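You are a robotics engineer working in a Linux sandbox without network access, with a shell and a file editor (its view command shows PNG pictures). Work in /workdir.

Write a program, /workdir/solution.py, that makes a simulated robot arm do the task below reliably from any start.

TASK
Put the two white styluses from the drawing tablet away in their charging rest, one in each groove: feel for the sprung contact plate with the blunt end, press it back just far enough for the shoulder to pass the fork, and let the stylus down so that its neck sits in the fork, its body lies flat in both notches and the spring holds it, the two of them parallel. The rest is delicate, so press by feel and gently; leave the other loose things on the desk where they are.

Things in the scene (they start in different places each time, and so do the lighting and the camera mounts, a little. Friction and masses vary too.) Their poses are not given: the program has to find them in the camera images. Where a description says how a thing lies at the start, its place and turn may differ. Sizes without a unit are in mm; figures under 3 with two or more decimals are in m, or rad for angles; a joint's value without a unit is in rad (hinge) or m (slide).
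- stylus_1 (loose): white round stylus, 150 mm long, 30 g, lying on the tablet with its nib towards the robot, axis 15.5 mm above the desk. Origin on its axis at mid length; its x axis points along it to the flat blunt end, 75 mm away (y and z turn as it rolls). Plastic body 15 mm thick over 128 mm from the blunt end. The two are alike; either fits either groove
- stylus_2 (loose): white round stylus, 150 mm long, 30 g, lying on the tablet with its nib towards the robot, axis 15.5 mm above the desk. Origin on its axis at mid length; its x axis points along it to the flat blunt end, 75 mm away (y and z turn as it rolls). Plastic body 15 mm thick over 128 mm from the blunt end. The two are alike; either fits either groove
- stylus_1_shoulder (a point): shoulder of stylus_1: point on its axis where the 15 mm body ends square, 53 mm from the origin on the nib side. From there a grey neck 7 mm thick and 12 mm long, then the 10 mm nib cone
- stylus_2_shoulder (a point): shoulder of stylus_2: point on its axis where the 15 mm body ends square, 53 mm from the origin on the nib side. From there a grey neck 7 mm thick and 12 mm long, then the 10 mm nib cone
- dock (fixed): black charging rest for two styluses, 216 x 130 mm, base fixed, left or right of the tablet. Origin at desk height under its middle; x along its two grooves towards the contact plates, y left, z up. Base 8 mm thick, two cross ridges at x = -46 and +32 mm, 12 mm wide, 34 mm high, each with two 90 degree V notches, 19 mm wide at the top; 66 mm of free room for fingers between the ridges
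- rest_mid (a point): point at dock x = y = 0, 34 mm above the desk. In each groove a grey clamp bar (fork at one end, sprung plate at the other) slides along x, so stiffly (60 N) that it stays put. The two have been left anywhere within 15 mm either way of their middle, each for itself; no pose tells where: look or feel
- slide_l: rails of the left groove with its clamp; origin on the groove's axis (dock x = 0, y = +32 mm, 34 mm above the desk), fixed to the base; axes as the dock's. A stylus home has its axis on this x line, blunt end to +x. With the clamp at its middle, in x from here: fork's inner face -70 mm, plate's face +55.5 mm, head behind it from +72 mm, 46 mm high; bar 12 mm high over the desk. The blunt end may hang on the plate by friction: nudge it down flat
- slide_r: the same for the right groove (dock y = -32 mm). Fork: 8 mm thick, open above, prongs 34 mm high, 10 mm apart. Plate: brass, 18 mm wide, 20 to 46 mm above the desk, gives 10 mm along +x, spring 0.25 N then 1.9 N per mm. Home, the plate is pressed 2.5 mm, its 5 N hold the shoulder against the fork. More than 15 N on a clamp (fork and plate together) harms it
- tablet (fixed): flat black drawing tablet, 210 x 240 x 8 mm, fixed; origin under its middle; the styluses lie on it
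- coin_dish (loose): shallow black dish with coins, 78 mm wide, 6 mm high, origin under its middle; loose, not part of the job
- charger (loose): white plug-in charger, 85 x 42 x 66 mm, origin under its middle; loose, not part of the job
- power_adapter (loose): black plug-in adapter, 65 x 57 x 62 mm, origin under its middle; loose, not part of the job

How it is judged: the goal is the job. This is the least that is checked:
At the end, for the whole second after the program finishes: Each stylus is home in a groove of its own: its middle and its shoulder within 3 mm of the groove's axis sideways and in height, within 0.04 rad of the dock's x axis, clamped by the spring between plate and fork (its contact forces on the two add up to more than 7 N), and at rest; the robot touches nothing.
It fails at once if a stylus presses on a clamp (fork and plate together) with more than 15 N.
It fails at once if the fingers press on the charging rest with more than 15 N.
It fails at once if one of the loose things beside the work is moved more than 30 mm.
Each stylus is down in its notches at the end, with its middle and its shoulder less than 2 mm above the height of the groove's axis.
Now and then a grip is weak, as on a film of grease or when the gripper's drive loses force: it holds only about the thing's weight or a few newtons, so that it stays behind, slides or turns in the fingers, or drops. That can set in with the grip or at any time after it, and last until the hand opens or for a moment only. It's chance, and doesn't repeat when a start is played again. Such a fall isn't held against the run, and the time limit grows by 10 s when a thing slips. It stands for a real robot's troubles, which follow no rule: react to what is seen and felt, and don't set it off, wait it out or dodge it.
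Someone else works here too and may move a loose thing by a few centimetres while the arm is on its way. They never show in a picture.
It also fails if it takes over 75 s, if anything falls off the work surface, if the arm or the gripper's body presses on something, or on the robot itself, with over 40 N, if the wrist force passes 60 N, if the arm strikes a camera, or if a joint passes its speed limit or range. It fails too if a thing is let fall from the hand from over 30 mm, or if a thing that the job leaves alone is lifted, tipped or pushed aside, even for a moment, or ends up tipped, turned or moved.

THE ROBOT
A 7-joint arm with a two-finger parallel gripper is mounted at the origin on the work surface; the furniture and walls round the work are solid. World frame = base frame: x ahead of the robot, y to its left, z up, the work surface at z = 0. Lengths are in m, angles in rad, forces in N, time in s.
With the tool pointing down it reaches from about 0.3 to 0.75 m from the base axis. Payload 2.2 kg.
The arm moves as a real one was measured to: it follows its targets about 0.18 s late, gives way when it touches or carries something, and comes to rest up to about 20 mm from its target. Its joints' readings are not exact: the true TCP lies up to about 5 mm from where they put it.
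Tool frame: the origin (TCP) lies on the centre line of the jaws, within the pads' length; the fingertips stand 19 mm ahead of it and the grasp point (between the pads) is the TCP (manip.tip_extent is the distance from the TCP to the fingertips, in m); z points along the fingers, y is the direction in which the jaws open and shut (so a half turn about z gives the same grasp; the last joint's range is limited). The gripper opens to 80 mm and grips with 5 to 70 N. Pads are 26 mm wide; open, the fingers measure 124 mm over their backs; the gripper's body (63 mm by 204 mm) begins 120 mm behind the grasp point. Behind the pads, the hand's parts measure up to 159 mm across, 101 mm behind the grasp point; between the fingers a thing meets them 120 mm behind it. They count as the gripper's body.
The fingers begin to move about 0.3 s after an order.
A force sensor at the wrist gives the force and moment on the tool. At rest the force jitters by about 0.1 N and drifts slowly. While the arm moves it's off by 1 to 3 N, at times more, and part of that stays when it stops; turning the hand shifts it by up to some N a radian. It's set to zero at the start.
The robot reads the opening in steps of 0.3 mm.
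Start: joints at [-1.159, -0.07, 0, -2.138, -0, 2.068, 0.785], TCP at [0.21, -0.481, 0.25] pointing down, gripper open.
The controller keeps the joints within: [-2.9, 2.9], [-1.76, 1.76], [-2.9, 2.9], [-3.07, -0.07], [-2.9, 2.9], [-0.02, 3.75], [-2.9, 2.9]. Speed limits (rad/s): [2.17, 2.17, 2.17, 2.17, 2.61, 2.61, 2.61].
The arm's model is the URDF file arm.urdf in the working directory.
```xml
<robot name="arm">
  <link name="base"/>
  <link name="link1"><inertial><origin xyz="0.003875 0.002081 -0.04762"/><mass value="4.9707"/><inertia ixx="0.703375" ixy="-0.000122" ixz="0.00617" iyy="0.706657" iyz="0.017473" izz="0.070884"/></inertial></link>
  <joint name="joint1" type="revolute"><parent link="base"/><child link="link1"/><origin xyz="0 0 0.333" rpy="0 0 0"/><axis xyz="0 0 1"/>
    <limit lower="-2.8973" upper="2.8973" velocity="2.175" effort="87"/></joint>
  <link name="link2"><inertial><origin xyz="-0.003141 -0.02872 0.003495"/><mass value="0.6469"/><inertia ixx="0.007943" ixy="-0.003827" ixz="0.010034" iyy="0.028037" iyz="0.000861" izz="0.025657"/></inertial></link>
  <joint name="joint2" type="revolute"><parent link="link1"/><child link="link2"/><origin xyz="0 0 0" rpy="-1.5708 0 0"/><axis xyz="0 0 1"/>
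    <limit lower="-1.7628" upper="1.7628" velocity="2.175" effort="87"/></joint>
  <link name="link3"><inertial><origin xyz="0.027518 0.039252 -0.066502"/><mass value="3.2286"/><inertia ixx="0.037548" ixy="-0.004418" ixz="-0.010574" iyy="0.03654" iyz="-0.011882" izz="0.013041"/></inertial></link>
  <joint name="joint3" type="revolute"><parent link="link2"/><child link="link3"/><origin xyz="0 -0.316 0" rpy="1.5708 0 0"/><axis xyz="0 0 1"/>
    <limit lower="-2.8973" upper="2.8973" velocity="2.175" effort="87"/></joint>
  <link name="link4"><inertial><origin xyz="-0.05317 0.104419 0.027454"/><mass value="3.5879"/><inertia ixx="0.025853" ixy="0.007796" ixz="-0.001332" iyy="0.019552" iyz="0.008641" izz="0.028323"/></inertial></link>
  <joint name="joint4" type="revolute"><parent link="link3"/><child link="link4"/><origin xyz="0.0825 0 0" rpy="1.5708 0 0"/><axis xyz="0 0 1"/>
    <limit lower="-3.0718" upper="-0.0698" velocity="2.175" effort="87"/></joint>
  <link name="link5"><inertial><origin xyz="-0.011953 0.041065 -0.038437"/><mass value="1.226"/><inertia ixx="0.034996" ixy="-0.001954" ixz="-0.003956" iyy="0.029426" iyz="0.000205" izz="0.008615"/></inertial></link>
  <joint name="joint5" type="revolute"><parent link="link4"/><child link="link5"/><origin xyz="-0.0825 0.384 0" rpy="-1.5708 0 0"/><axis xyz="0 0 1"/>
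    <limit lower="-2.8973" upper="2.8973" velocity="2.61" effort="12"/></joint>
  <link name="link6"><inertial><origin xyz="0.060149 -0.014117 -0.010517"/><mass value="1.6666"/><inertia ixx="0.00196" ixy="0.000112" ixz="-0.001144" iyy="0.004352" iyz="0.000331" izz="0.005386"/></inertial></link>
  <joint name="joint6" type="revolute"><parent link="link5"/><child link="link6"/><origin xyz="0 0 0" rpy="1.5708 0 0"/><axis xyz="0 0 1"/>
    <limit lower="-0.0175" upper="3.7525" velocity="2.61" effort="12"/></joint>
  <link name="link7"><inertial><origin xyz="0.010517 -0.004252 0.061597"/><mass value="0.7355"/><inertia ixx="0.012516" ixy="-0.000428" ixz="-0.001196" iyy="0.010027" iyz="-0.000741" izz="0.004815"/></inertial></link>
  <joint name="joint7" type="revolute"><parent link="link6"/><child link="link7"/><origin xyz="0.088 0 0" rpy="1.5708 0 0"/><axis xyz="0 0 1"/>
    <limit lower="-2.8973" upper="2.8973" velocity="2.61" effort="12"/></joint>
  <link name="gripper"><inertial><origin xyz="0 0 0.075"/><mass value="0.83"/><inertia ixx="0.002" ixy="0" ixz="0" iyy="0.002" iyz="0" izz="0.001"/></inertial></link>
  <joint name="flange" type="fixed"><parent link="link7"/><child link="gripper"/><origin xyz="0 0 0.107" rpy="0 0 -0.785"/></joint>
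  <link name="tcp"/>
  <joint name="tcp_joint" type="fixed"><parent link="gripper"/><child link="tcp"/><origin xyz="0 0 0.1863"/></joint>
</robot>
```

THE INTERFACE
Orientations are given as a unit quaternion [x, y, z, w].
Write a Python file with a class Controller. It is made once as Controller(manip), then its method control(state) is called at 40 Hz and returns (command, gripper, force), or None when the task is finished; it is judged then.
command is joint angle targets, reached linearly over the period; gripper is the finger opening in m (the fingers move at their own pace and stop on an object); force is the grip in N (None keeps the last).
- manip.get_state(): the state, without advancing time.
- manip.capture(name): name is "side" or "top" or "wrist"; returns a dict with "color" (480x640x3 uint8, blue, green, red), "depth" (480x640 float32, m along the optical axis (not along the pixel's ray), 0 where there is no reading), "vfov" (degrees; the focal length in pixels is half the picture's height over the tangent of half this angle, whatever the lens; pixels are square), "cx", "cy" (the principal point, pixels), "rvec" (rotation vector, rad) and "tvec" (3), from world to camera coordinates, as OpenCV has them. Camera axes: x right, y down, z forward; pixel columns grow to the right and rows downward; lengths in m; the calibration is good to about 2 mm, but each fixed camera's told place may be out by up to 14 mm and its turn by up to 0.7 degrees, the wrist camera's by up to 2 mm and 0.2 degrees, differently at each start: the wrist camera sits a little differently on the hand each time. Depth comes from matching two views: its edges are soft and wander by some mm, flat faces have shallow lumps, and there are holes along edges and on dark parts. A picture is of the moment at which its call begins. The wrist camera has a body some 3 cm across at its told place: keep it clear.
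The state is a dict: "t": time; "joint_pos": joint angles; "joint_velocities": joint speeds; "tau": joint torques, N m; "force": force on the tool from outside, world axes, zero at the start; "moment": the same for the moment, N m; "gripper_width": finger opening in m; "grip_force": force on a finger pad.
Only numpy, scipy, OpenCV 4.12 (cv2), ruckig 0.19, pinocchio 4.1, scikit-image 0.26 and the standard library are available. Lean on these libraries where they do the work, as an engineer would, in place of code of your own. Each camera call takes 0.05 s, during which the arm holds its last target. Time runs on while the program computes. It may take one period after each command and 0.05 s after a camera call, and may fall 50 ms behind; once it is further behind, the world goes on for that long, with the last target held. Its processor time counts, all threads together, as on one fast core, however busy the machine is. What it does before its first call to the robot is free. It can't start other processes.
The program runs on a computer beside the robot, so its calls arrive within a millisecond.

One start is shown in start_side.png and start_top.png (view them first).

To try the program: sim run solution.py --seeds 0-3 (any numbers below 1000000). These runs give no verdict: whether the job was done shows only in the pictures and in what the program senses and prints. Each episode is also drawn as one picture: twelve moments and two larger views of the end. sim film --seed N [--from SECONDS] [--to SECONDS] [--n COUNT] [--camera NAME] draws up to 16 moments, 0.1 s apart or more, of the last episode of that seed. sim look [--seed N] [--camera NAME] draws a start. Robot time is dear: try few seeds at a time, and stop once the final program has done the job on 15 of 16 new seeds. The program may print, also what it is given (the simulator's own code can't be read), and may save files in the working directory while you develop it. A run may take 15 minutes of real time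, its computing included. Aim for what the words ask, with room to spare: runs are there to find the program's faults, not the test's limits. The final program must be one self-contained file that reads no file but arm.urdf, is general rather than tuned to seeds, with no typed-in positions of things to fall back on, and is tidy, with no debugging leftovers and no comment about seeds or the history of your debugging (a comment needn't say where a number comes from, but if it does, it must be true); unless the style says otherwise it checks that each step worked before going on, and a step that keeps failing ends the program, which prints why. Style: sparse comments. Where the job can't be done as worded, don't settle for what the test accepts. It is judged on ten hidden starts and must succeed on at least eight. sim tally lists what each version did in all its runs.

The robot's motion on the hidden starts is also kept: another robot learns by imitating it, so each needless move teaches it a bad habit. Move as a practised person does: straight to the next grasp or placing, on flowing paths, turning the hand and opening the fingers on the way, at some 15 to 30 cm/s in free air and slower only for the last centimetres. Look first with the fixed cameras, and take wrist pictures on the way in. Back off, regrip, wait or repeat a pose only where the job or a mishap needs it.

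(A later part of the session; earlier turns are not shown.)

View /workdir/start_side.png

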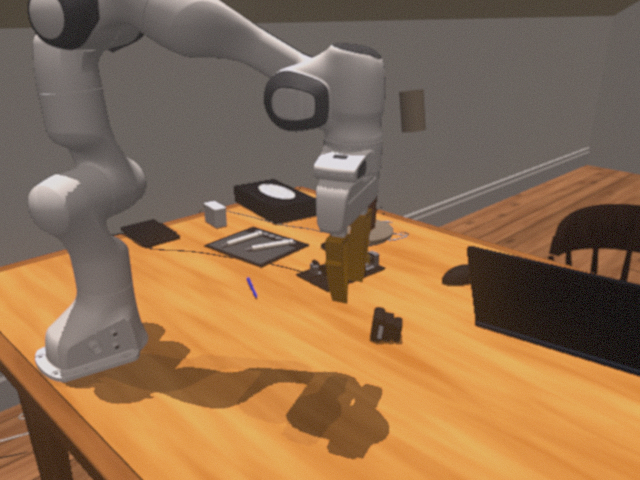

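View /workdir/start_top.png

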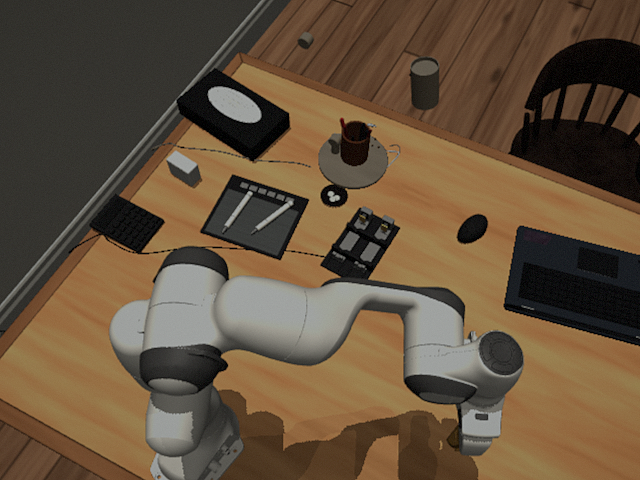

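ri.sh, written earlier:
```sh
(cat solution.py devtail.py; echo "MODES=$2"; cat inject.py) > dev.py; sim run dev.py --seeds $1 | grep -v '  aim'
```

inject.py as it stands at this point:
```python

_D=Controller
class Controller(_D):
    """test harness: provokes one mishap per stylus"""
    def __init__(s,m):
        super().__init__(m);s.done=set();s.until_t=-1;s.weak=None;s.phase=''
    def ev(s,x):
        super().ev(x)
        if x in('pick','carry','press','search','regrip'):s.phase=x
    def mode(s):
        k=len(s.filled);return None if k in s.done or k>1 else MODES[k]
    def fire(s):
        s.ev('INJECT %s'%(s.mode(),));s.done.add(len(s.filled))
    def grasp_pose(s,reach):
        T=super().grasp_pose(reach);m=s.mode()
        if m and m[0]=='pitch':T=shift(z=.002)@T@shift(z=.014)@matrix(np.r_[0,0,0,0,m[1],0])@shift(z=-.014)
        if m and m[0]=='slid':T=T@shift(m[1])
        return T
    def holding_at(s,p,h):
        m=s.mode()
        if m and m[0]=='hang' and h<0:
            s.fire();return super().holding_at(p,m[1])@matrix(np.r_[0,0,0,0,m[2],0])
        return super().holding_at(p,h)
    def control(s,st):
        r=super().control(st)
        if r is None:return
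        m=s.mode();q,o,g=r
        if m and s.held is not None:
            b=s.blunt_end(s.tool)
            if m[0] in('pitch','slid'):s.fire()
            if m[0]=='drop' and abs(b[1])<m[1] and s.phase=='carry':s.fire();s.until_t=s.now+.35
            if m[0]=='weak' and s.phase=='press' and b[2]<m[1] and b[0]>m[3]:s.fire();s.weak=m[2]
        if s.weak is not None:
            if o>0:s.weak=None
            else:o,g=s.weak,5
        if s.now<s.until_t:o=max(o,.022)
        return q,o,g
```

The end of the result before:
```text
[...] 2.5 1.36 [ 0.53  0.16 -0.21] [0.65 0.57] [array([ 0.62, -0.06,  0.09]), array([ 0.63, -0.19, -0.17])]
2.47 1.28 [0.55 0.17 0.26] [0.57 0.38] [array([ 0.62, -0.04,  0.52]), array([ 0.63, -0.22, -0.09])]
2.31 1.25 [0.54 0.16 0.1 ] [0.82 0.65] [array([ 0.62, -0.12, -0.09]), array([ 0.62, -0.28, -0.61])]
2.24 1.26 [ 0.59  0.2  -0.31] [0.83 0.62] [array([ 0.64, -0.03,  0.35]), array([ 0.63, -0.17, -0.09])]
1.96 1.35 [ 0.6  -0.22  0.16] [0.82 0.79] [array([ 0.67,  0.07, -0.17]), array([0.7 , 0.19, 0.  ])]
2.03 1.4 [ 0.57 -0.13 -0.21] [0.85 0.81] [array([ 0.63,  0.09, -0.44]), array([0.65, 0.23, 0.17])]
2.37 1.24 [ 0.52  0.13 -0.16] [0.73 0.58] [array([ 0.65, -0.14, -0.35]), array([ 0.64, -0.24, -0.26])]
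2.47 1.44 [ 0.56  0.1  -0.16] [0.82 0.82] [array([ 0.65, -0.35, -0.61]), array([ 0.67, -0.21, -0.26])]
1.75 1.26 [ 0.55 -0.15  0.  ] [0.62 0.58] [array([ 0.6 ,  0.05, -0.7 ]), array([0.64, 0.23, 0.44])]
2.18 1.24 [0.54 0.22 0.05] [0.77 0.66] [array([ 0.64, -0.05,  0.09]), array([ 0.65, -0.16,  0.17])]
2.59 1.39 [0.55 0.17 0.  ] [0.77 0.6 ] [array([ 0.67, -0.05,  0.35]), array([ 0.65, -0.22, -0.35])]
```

```bash
cd /workdir; python - <<'E'
d=open('inject.py').read()
d=d.replace("    def holding_at","""    def descend(s,reach):
        m=s.mode()
        if m and m[0]=='move':s.fire();s.target=s.target@shift(m[1],m[2])
        yield from super().descend(reach)
    def holding_at""")
open('inject.py','w').write(d)
E
sh ri.sh 19 "[('weak',.005,.0149,.002),('move',.01,.03)]" | cut -c1-150;  sh ri.sh 20 "[('drop',.08),('weak',.02,.0149,.0025)]"| cut -c1-150; sh ri.sh 21 "[('slid',.03),('drop',.14)]"| cut -c1-150
```

```bash
cd /workdir; sed -n '/^class Controller/,$p' solution.py; awk 'length>120{print FILENAME": "FNR}' solution.py; wc solution.py
```

```text
seed 19: ran (23.65 s, 0.15 s of it while the program computed)
  peaks (forces smoothed over 0.04 s; joint_speed as a share of its limit): {'wrist_N': 9.13, 'joint_speed': 0.38}
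  printed:
    9.2 s: the stylus isn't flat in its notches
    14.5 s: the stylus moved
    d/run_21.pkl
    0.05 pick
    3.30 carry
    6.08 press
    7.33   press -> 0.003498803016809359 F [-7.7 -0.6  0. ] blunt [3.5 0.  8.6]
    7.95 INJECT ('weak', 0.005, 0.0149, 0.002)
    8.32   lower -> False F [-3.  -0.3  0.8] blunt [6.2 0.3 1.9]
    8.57 lay_on_fork
    9.18   INSPECT [True, False] blunt [ 2.3 -0.1  4.5] shoulder [-125.5    0.    -1.3] plate 2.5
    9.18 regrip
    10.35 nudge_flat
    11.57   lower -> True F [-1.9  0.2  4.1] blunt [2.6 0.1 0.2]
    12.40   INSPECT [True, True] blunt [ 1.7 -0.4  0. ] shoulder [-126.3    0.4   -0.4] plate 2.2
    12.40 pick
    13.90 INJECT ('move', 0.01, 0.03)
    14.50 pick MISHAP the stylus moved
    14.50 pick
    16.02 carry
    18.18 press
    19.43   press -> 0.0039408547613417905 F [-7.5  0.4  0.4] blunt [ 3.6 -0.3  8.5]
    20.65   lower -> True F [-8.   0.5  4. ] blunt [ 3.8 -0.2 -0.2]
    21.48   INSPECT [True, True] blunt [ 2.  -0.7 -0. ] shoulder [-126.    -0.3   -0.4] plate 2.4
seed 19 drawn, picture: /workdir/pics/film_32_19.png
1 run
seed 20: ran (34.84 s, 0.29 s of it while the program computed)
  peaks (forces smoothed over 0.04 s; joint_speed as a share of its limit): {'wrist_N': 8.99, 'joint_speed': 0.26}
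  printed:
    6.1 s: the stylus has turned in the fingers
    6.1 s: the stylus slipped out of the fingers
    23.6 s: the stylus isn't clamped
    27.5 s: the stylus isn't clamped
    d/run_22.pkl
    0.05 pick
    3.23 carry
    5.17 INJECT ('drop', 0.08)
    6.08 put_back
    6.10 put_back MISHAP the stylus slipped out of the fingers
    6.10 search
    6.78 pick
    6.92 descend_with_care
    11.40 carry
    12.78 press
    14.05   press -> 0.003577455262875998 F [-6.9 -0.1 -0. ] blunt [3.1 0.1 8.5]
    15.15   lower -> True F [-8.   0.4  4. ] blunt [3.4 0.4 0.3]
    15.97   INSPECT [True, True] blunt [ 1.3 -0.1  0.1] shoulder [-126.7    0.    -0.5] plate 2.1
    15.97 pick
    18.98 carry
    21.38 press
    22.38 INJECT ('weak', 0.02, 0.0149, 0.0025)
    22.77   press -> None F [-1.7 -0.5 -1. ] blunt [ 7.2 -0.3 11. ]
    23.02 lay_on_fork
    23.62   INSPECT [False, False] blunt [-1.6 -0.2 -1.6] shoulder [-129.4   -0.2    5.1] plate 0.0
    23.62 regrip
    25.62 press
    26.57   press -> None F [-0.9 -0.2 -0.4] blunt [ 3.4 -0.3 10. ]
    26.82 lay_on_fork
    27.48   INSPECT [False, False] blunt [-1.8 -0.3 -1.5] shoulder [-129.6   -0.3    5.2] plate -0.0
    27.48 regrip
    29.40 press
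    30.57   press -> 0.003220733951066858 F [-7.6  0.4 -0.1] blunt [ 3.2 -0.6  8.5]
    31.75   lower -> True F [-7.5 -0.3  4.1] blunt [ 3.2 -0.2 -0.1]
    32.58   INSPECT [True, True] blunt [1.4 0.3 0.2] shoulder [-126.6   -0.5   -0.6] plate 2.2
seed 20 drawn, picture: /workdir/pics/film_33_20.png
1 run
seed 21: ran (35.24 s, 0.27 s of it while the program computed)
  peaks (forces smoothed over 0.04 s; joint_speed as a share of its limit): {'wrist_N': 10.08, 'joint_speed': 0.3}
  printed:
    8.0 s: the stylus isn't clamped
    23.1 s: the stylus slipped out of the fingers
    d/run_23.pkl
    0.05 pick
    3.90 carry
    3.90 INJECT ('slid', 0.03)
    6.47 lay_on_fork
    8.03   INSPECT [False, False] blunt [-2.7 -0.3 -1.6] shoulder [-130.5   -0.4    5.4] plate -0.0
    8.03 regrip
    8.03 pick
    8.18 descend_with_care
    12.53 carry
    14.28 press
    15.50   press -> 0.0034113959484684806 F [-6.9  0.2  0.4] blunt [ 3.  -0.2  8.3]
    16.70   lower -> True F [-7.9  0.3  4.1] blunt [ 3.3 -0.  -0.3]
    17.52   INSPECT [True, True] blunt [ 1.8 -0.3 -0.3] shoulder [-126.2   -0.3   -0.3] plate 2.2
    17.52 pick
    20.73 carry
    22.18 INJECT ('drop', 0.14)
    23.05 search
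    23.77 pick
    23.93 descend_with_care
    28.23 carry
    29.60 press
    30.90   press -> 0.0041468902946848706 F [-7.3 -0.   0.4] blunt [ 3.9 -1.5  8.7]
    32.15   lower -> True F [-8.2  0.3  5.8] blunt [ 3.9 -0.4  0.7]
    32.98   INSPECT [True, True] blunt [ 2.5 -0.8  0.8] shoulder [-125.5   -0.3    0.1] plate 2.8
seed 21 drawn, picture: /workdir/pics/film_34_21.png
1 run
```

```text
class Controller:
    """The steps are generators that yield once per control period."""

    def __init__(self, manip):
        self.manip, self.arm = manip, Arm()
        self.job = self.run()
        self.state = self.path = None
        self.opening, self.lead = OPENING, LEAD
        self.wrench, self.touching = np.zeros(6), False
        self.forces, self.zero = deque(maxlen=8), np.zeros(3)
        self.dock, self.plates, self.dock_seen = None, None, False
        self.groove, self.filled = None, []
        self.target = self.spare = None  # where the stylus in work and the other loose one are believed to be
        self.bed = None  # where the stylus in work lay on the tablet
        self.held = None  # its frame in the tool's, while it is in the hand
        self.jaw_centre = 0.0  # the middle between the pads, as the wrist camera sees it

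    def control(self, state):
        self.state = state
        self.forces.append(state["force"])
        if self.path is None:
            self.path = Path(vector(self.tool @ DOWN))
        try:
            next(self.job)
        except StopIteration:
            return None
        except Failure as failure:
            print(f"Giving up: {failure}")
            return None
        self.path.forget(self.now - 0.2)
        touching = self.touching or np.linalg.norm(self.forces[-1] - self.zero) > BUMP - 2
        return self.arm.command(self.state, self.path, self.lead, self.wrench, touching), self.opening, GRIP

    # ---- senses

    @property
    def now(self):
        return self.state["t"]

    @property
    def tool(self):
        return self.arm.fk(self.state["joint_pos"])

    def tare(self):
        self.zero = np.mean(self.forces, axis=0)

    def felt(self):
        """The outside force since the last tare, in the rest's axes."""
        return (np.mean(list(self.forces)[-2:], axis=0) - self.zero) @ self.dock[:3, :3]

    def seat(self):
        """The frame of a stylus that lies in the groove and just touches the free plate."""
        return self.dock @ shift(self.plates[self.groove], GROOVE_Y[self.groove], GROOVE_Z)

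    def blunt_end(self, tool):
        return local(self.seat(), (tool @ self.held)[:3, 3])

    def look(self):
        self.lead = LEAD + DT  # the target is held while the picture is taken
        yield
        self.lead = LEAD
        tool = self.arm.fk(self.manip.get_state()["joint_pos"])
        shot = self.manip.capture("wrist")
        self.state = self.manip.get_state()
        return CloseUp(shot, tool)

    def overview(self, name):
        view = Overview(self.manip.capture(name))
        self.state = self.manip.get_state()
        return view

    def is_other(self, stylus, margin):
        """Whether this is a stylus that is already home or still waiting."""
        _, y, z = local(self.dock, along(stylus, BALANCE))
        if any(np.hypot(y - GROOVE_Y[groove], z - GROOVE_Z) < margin for groove in self.filled):
            return True
        return self.spare is not None and apart(stylus, self.spare) < min(0.03, apart(stylus, self.target))

    def spot(self, view):
        """Updates the target from a picture; returns how far off it was, or None if it isn't seen."""
        seen = [stylus for stylus in view.styluses(self.target[:3, 0]) if not self.is_other(stylus, 0.006)]
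        if not seen:
            return None
        expected, self.target = self.target, min(seen, key=lambda stylus: apart(stylus, self.target))
        return max(apart(expected, self.target), 0.05 * np.linalg.norm(expected[:3, 0] - self.target[:3, 0]))

    def measure_dock(self, view):
        """Updates the rest's pose; returns where the groove's plate is now, or None."""
        dock = self.dock
        if not self.dock_seen:
            yield
            dock = view.align_dock(dock)
        for scale in (0.002, 0.0007):
            yield
            dock = view.fit_dock(dock, scale)
            if dock is None:
                self.dock_seen = False
                return None
        if self.dock_seen:  # the turn is the noisiest part of a fit, so it is averaged, about the part in view
            change = vector(np.linalg.inv(dock) @ self.dock)
            dock = dock @ shift(0.02) @ matrix(np.r_[0, 0, 0, 0, 0, change[5] / 2]) @ shift(-0.02)
        plate = view.plate(dock, self.groove)
        self.dock, self.dock_seen = dock, plate is not None
        return plate

    def measure_held(self, view):
        def between_pads(points):
            x, y, z = local(view.tool, points).T
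            return (abs(y) < 0.012) & (z < 0.022 + 0.6 * abs(x))

        for stylus in view.styluses(view.tool[:3, 0], between_pads, 1):
            held = np.linalg.inv(view.tool) @ stylus
            _, y, z = along(held, held[0, 3] / held[0, 0])
            if abs(y) < 0.006 and abs(held[1, 0]) < 0.05 and z < self.manip.tip_extent + 0.004:
                self.held, self.jaw_centre = frame(held[:3, 3], held[:3, 0], -UP), y
                return True
        return False

    # ---- moves

    def tick(self):
        yield
        if self.held is not None and self.state["gripper_width"] < 0.008 and self.state["grip_force"] < 2:
            stylus, self.held = self.tool @ self.held, None
            self.target = frame(stylus[:3, 3] + (LYING_Z - stylus[2, 3]) * UP, stylus[:3, 0] * (1 - UP))
            raise Lost("the stylus slipped out of the fingers")

    def wait(self, seconds):
        end = self.now + seconds
        while self.now < end:
            yield from self.tick()

    def go(self, tool, speed=FAST, accel=0.8):
        goal = vector(tool @ DOWN)
        if not 0.25 < np.hypot(*goal[:2]) < 0.78:
            raise Failure("the work is out of the arm's reach")
        centre = np.arctan2(goal[1], goal[0]) + np.pi / 4  # the yaw at which the last joint is centred
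        turn = (goal[5] - centre + np.pi) % (2 * np.pi) - np.pi
        goal[5] = centre + np.clip(turn, -2.85, 2.85)
        self.path.add(self.now + LEAD + DT, goal, speed, accel)

    def creep(self, tool):
        self.go(tool, SLOW, 0.1)

    def stop(self):
        """Brings the reference to rest where the tool is."""
        self.path.halt(self.now)
        self.go(self.tool, NEAR)

    def until(self, distance=0.0, limit=np.inf):
        """Follows the path to within a distance of its goal; returns False if a force stopped it."""
        while self.now + LEAD < self.path.end() and self.path.remaining(self.now + LEAD) > distance:
            yield from self.tick()
            if np.linalg.norm(self.felt()) > limit:
                self.stop()
                return False
        return True

    def rise(self, height):
        """Goes straight up, until the next stroke may start sideways."""
        goal = self.path.goal_tool()
        if goal[2, 3] < height - 0.01:
            self.go(shift(z=height - goal[2, 3]) @ goal)
            yield from self.until(0.035)

    def push(self, forward, down=0.0):
        """Makes the arm exert a force at the held stylus's blunt end."""
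        force = self.dock[:3, :3] @ [forward, 0, -down]
        self.wrench = np.r_[force, np.cross(self.tool[:3, :3] @ self.held[:3, 3], force)]

    def open_fingers(self):
        self.held, self.opening = None, OPENING
        deadline = self.now + 1.5
        while self.state["gripper_width"] < 0.021:
            if self.now > deadline:
                raise Failure("the fingers don't open")
            yield
        self.touching = False

    def close_fingers(self):
        self.opening = 0.0
        deadline, gripping = self.now + 1.5, 0
        while gripping < 3 and self.now < deadline:
            yield
            gripping += self.state["gripper_width"] < 2 * RADIUS
        if self.state["gripper_width"] > 0.019:
            self.opening = self.state["gripper_width"] + 0.004
            raise Mishap("the fingers didn't close on the stylus")
        self.held = np.linalg.inv(self.tool) @ self.target
        self.held = frame(self.held[:3, 3] * [1, 0, 1] + [0, self.jaw_centre, 0], self.held[:3, 0] * [1, 0, 1], -UP)

    # ---- picking

    def grasp_pose(self, reach):
        return self.target @ shift(-reach, self.jaw_centre, self.manip.tip_extent - BITE) @ DOWN

    def hover_pose(self, reach):
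        x, y, z, _, pitch, yaw = vector(self.grasp_pose(reach) @ DOWN)
        return matrix(np.r_[x, y, max(z + 0.03, TRAVEL_Z), 0, pitch, yaw]) @ DOWN

    def usual_reach(self):
        """Grips near the balance point, shifted so that the pads will come down between the ridges."""
        return BALANCE + 0.5 * (self.plates[self.groove] - PLATE_X)

    def pick(self):
        reach = self.usual_reach()
        yield from self.rise(TRAVEL_Z)
        self.opening = OPENING
        for distance in (0.125, 0.06, 0.025, 0.005):
            self.go(self.hover_pose(reach))
            yield from self.until(distance)
            view = yield from self.look()
            off = self.spot(view)
            if off is not None and off < 0.008 and distance < 0.1:
                break
        if off is None:
            raise Lost("the stylus isn't where it was expected")
        if self.bed is None:
            self.bed = self.target
        obstacles = view.surroundings(self.target)
        if np.sum(abs(obstacles[:, 1]) < 0.04) > 40:
            yield from self.descend_with_care(reach)
        else:
            yield from self.descend(reach)
        yield from self.close_fingers()

    def descend(self, reach):
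        self.go(self.grasp_pose(reach), NEAR, 0.4)
        yield from self.until(0.04)
        self.tare()
        off = self.spot((yield from self.look()))
        if off is None or off > 0.008:
            self.stop()
            raise Mishap("the stylus moved")
        self.go(self.grasp_pose(reach), NEAR, 0.4)
        if (yield from self.until(0.012, BUMP)):
            self.opening = 0.0
            yield from self.until(0.0, BUMP)
        self.check_depth(reach)

    def descend_with_care(self, reach):
        """Gets the fingers round a stylus that lies close to other things."""
        self.go(self.hover_pose(BODY))  # from here the fingers hide nothing round the grip
        yield from self.until(0.003)
        view = yield from self.look()
        if self.spot(view) is None:
            raise Lost("the stylus isn't where it was expected")
        reach, self.opening, side = plan_grip(view.surroundings(self.target), reach)
        self.go(self.hover_pose(reach))
        yield from self.until(0.008)
        self.tare()
        self.go(shift(z=0.015) @ self.grasp_pose(reach), 0.04, 0.3)
        if (yield from self.until(0.002, SEATING)):
            off = self.spot((yield from self.look()))
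            if off is not None and off > 0.008:
                raise Mishap("the stylus moved")
            self.creep(shift(z=0.002 * abs(side)) @ self.grasp_pose(reach))
            yield from self.until(0.0, 3.0)
        if side and self.tool[2, 3] < self.grasp_pose(reach)[2, 3] + 0.01:
            aside = shift(*0.02 * side * self.target[:3, 1])
            self.target = aside @ self.target
            self.go(shift(z=0.0005) @ aside @ self.tool, 0.02, 0.2)
            if (yield from self.until(0.002, BUMP)):
                self.creep(self.grasp_pose(reach))
                yield from self.until(0.0, BUMP)
        self.check_depth(reach)

    def check_depth(self, reach):
        if self.tool[2, 3] > self.grasp_pose(reach)[2, 3] + 0.0035:
            raise Mishap("the fingers met something on their way down")

    def regrip(self):
        """Grips a stylus that lies between the open fingers in the groove; False if it lies otherwise."""
        tool_x = local(self.dock, self.tool[:3, 3])[0]
        blunt_x = local(self.dock, self.target[:3, 3])[0]
        reach = np.clip(self.usual_reach(), blunt_x - FINGER_ROOM[1], blunt_x - FINGER_ROOM[0])
        step = local(self.tool, self.grasp_pose(reach)[:3, 3])
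        between_ridges = FINGER_ROOM[0] - 0.003 < tool_x < FINGER_ROOM[1] + 0.003
        if not between_ridges or abs(step[1]) > 0.004 or self.target[:3, 0] @ self.dock[:3, 0] < 0.99:
            return False
        self.tare()
        self.go(shift(z=-0.002) @ self.grasp_pose(reach), 0.03, 0.2)
        if not (yield from self.until(0.001, BUMP)):
            return False
        yield from self.close_fingers()
        return True

    def search(self):
        """Finds a lost stylus, from ever further away, and waits for it to lie still."""
        self.opening = OPENING
        for height in (TRAVEL_Z + 0.02, 0.28):
            yield from self.rise(TRAVEL_Z)
            x, y, _ = along(self.target, BALANCE)
            self.go(matrix(np.r_[x, y, height, 0, 0, self.path.goal[5]]) @ DOWN)
            yield from self.until(0.01)
            view = yield from self.look()
            off = self.spot(view)
            for _ in range(12):
                if off is None or off < 0.002:
                    break
                yield from self.wait(0.15)
                view = yield from self.look()
                off = self.spot(view)
            if off is not None:
                turned = reversed_stylus(self.target)
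                if view.neck_points(turned) > 3 * view.neck_points(self.target) + 10:
                    self.target = turned
                return
        for name in ("top", "side"):
            for stylus in self.overview(name).styluses():
                if not self.is_other(stylus, 0.04) and apart(stylus, self.target) > 0.1:
                    self.target = stylus
                    return
        raise Failure("no camera shows the lost stylus")

    # ---- placing

    def holding_at(self, press, height):
        """The tool pose that puts the stylus level, this far past the free plate and above its seat."""
        return self.seat() @ shift(press, 0, height) @ np.linalg.inv(self.held)

    def take_aim(self):
        """Measures stylus and plate in one picture, so that the camera's own errors cancel."""
        view = yield from self.look()
        held_seen = self.measure_held(view)
        plate = yield from self.measure_dock(view)
        if plate is not None:
            self.plates[self.groove] = plate
        return held_seen, plate is not None

    def sits_straight(self):
        return abs(self.held[2, 0]) < 0.2

    def require_straight(self, seen=True):
        if not (seen and self.sits_straight()):
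            raise Askew("the stylus has turned in the fingers")

    def carry(self):
        """Brings the stylus over its groove, measuring it and the rest on the way."""
        yield from self.rise(TRAVEL_Z)
        self.require_straight()
        self.go(self.holding_at(-GAP, CARRY_HEIGHT))
        self.require_straight(self.measure_held((yield from self.look())) or self.measure_held((yield from self.look())))
        for distance in (0.105, 0.055, 0.0):
            self.go(self.holding_at(-GAP, CARRY_HEIGHT))
            yield from self.until(distance)
            held_seen, plate_seen = yield from self.take_aim()
            self.require_straight(held_seen or distance > 0)
            if held_seen and plate_seen and distance < 0.1:
                self.go(self.holding_at(-GAP, CARRY_HEIGHT))
                yield from self.until(0.03)
                return
        raise Mishap("the contact plate can't be seen")

    def line_up(self):
        """Brings the blunt end to just short of the plate, with the body high enough to clear the fork."""
        self.go(self.holding_at(-GAP, PASS_HEIGHT), 0.06, 0.3)
        yield from self.until(0.025)
        self.tare()
        if (yield from self.until(0.012, BUMP)):
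            self.require_straight((yield from self.take_aim())[0])
            self.go(self.holding_at(-GAP, PASS_HEIGHT), 0.06, 0.3)
            if (yield from self.until(0.001, BUMP)):
                return
        raise Askew("the stylus met something above the groove")

    def press(self):
        """Feels for the plate and presses it back; returns the blunt end's travel, or None if the grip gave."""
        met, touched = 0.0, False
        self.touching = True
        self.creep(self.holding_at(PRESS, PASS_HEIGHT))
        deadline = self.path.end() + 1.0
        while self.now < deadline and met < 0.003:
            yield from self.tick()
            x, force = self.blunt_end(self.tool)[0], -self.felt()[0]
            if force > 1.5 and x > 0.002 - GAP:
                touched = True
                met += 0.4 * (x - (force - PRELOAD) / SPRING - met)
                self.creep(self.holding_at(met + PRESS, PASS_HEIGHT))
            elif x < -GAP / 2 and not touched:
                self.tare()
            elif x > 0.003:
                return None
            ahead = self.blunt_end(self.path.tool_at(self.now + LEAD))[0]
            self.push(min(SPRING * np.clip(ahead - met, 0, PRESS), force + 3.5))
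            if force > SPRING * PRESS - 0.3:
                return (yield from self.confirm_press())
        return None

    def confirm_press(self):
        """Checks in a picture that the shoulder will pass the fork, and takes a last aim."""
        view = yield from self.look()
        if not (self.measure_held(view) and self.sits_straight()):
            return None
        plate = yield from self.measure_dock(view)
        short = 0.0 if plate is None else PRESS - 0.0007 - (plate - self.plates[self.groove])
        return self.blunt_end(self.path.goal_tool())[0] + max(short, 0) if short < 0.0015 else None

    def lower(self, travel, force):
        """Slides the stylus down the plate into the notches; False if the press was lost on the way."""
        self.creep(self.holding_at(travel, -0.0015))
        deadline, yielded = self.path.end() + 0.5, 0.0
        while self.now < deadline:
            yield from self.tick()
            pressing, sideways, upward = self.felt() * [-1, 1, 1]
            if pressing < force - 4.5:
                return False
            seated = self.blunt_end(self.tool)[2] < 0.0003 and abs(sideways) < 1
            if upward > SEATING + (-1 if seated else 0.5):
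                break
            step = 0.004 * DT * (sideways - np.clip(sideways, -0.5, 0.5))
            if upward > 2.5 and abs(yielded + step) < 0.0015:  # let the notches centre the stylus
                yielded += step
                self.path.deflect(step * self.dock[:3, 1])
            self.push(min(force, pressing + 2), np.clip(0.5 * upward + 0.8, 0, 2.5))
        return True

    def ease_off(self):
        """Takes the hand's force off the stylus, so that it doesn't snap against the fork when let go."""
        self.path.halt(self.now)
        back = np.clip(-self.felt()[0] / SPRING, HOME_PRESS, PRESS) - HOME_PRESS
        self.go(shift(*-back * self.dock[:3, 0]) @ self.tool, SLOW, 0.3)
        wrench = self.wrench
        for share in np.linspace(0.9, 0, 10):
            self.wrench = share * wrench
            yield from self.tick()

    def lay_on_fork(self):
        """Lays the stylus loosely in the groove, from where it can be gripped anew."""
        self.measure_held((yield from self.look()))
        stylus = np.linalg.inv(self.seat()) @ self.tool @ self.held
        height = min(along(stylus, 0)[2], along(stylus, BODY)[2])
        if height > LOOSE_HEIGHT and self.sits_straight():  # any lower, the shoulder may be caught in the fork
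            self.go(self.holding_at(-0.0015, height), 0.03, 0.2)
            yield from self.until(0.002, SEATING)
            self.creep(self.holding_at(-0.0015, LOOSE_HEIGHT))
            yield from self.until(0.0, SEATING)

    def put_back(self):
        """Lays a badly held stylus on the tablet again."""
        yield from self.rise(TRAVEL_Z)
        self.target = self.bed
        pitch = np.clip(np.arcsin(self.held[2, 0]), -0.4, 0.4)
        down = shift(z=0.002 + 0.013 * abs(pitch)) @ self.grasp_pose(BALANCE) @ matrix(np.r_[0, 0, 0, 0, pitch, 0])
        self.go(shift(z=TRAVEL_Z - down[2, 3]) @ down)
        yield from self.until(0.003)
        self.tare()
        self.go(down, 0.05, 0.3)
        yield from self.until(0.0, BUMP)
        yield from self.open_fingers()

    def let_go(self):
        """Opens the fingers and looks; returns whether the stylus is clamped and whether it lies flat."""
        self.target = self.tool @ self.held
        yield from self.open_fingers()
        for _ in range(2):
            view = yield from self.look()
            seen = self.spot(view) is not None
            plate = yield from self.measure_dock(view)
            if seen and plate is not None:
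                break
            yield from self.wait(0.2)
        if not seen:
            raise Lost("the stylus isn't in the groove")
        ends = local(self.seat(), np.array([along(self.target, 0), along(self.target, BODY)]))
        pressed = ends[0, 0] if plate is None else plate - self.plates[self.groove]
        clamped = pressed > 0.0012 and abs(ends[:, 1]).max() < 0.0025 and ends[1, 2] < 0.006
        return clamped, abs(ends[:, 2]).max() < 0.0013

    def insert(self):
        yield from self.line_up()
        finger_x = self.plates[self.groove] + HOME_PRESS - self.held[0, 3]
        lowered = False
        if FINGER_ROOM[0] - 0.003 < finger_x < FINGER_ROOM[1] + 0.002:
            travel = yield from self.press()
            lowered = travel is not None and (yield from self.lower(travel, SPRING * PRESS))
            yield from self.ease_off()
        if not lowered:
            yield from self.lay_on_fork()

    def nudge_flat(self):
        self.touching = True
        yield from self.lower(self.blunt_end(self.tool)[0] + 0.0003, 2.0)
        yield from self.ease_off()

    def stow(self):
        """Puts the target into the groove, starting from wherever the last try left it."""
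        trouble, in_groove, clamped = None, False, False
        for _ in range(TRIES):
            try:
                if isinstance(trouble, Askew):
                    yield from self.put_back()
                elif isinstance(trouble, Lost):
                    yield from self.search()
                regripped = in_groove and (yield from self.regrip())
                if not regripped:
                    if self.held is None:
                        yield from self.pick()
                    yield from self.carry()
                yield from self.nudge_flat() if regripped and clamped else self.insert()
                clamped, flat = yield from self.let_go()
                if clamped and flat:
                    return
                in_groove = True
                trouble = Mishap("the stylus isn't flat in its notches" if clamped else "the stylus isn't clamped")
            except Mishap as mishap:
                trouble, in_groove = mishap, False
                self.wrench, self.touching = np.zeros(6), False
                if self.path.remaining(self.now) > 0.1:
                    self.go(self.path.tool_at(self.now + 0.3))
            print(f"{self.now:.1f} s: {trouble}")
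        raise Failure(f"{TRIES} tries failed; in the last one {trouble}")

    def survey(self):
        """Finds the rest and the styluses, the one nearer to the hand first."""
        found = loose = None
        for name in ("top", "side"):
            view = self.overview(name)
            found, loose = found or view.dock(), loose or view.styluses()
            if found and loose:
                self.dock, self.plates = found
                return sorted(loose, key=lambda stylus: np.linalg.norm(stylus[:3, 3] - self.tool[:3, 3]))
        raise Failure("the fixed cameras don't show the rest and a stylus")

    def run(self):
        loose = self.survey()
        far = int(local(self.dock, loose[0][:3, 3])[1] > 0)
        self.target, self.spare = loose[0], loose[1] if len(loose) > 1 else None
        for groove in (far, 1 - far):
            self.groove, self.bed = groove, None
            yield from self.stow()
            self.filled.append(groove)
            self.target, self.spare = loose[-1], None
        yield from self.rise(TRAVEL_Z)
        yield from self.until()
solution.py: 878
 1070  5675 48317 solution.py
```

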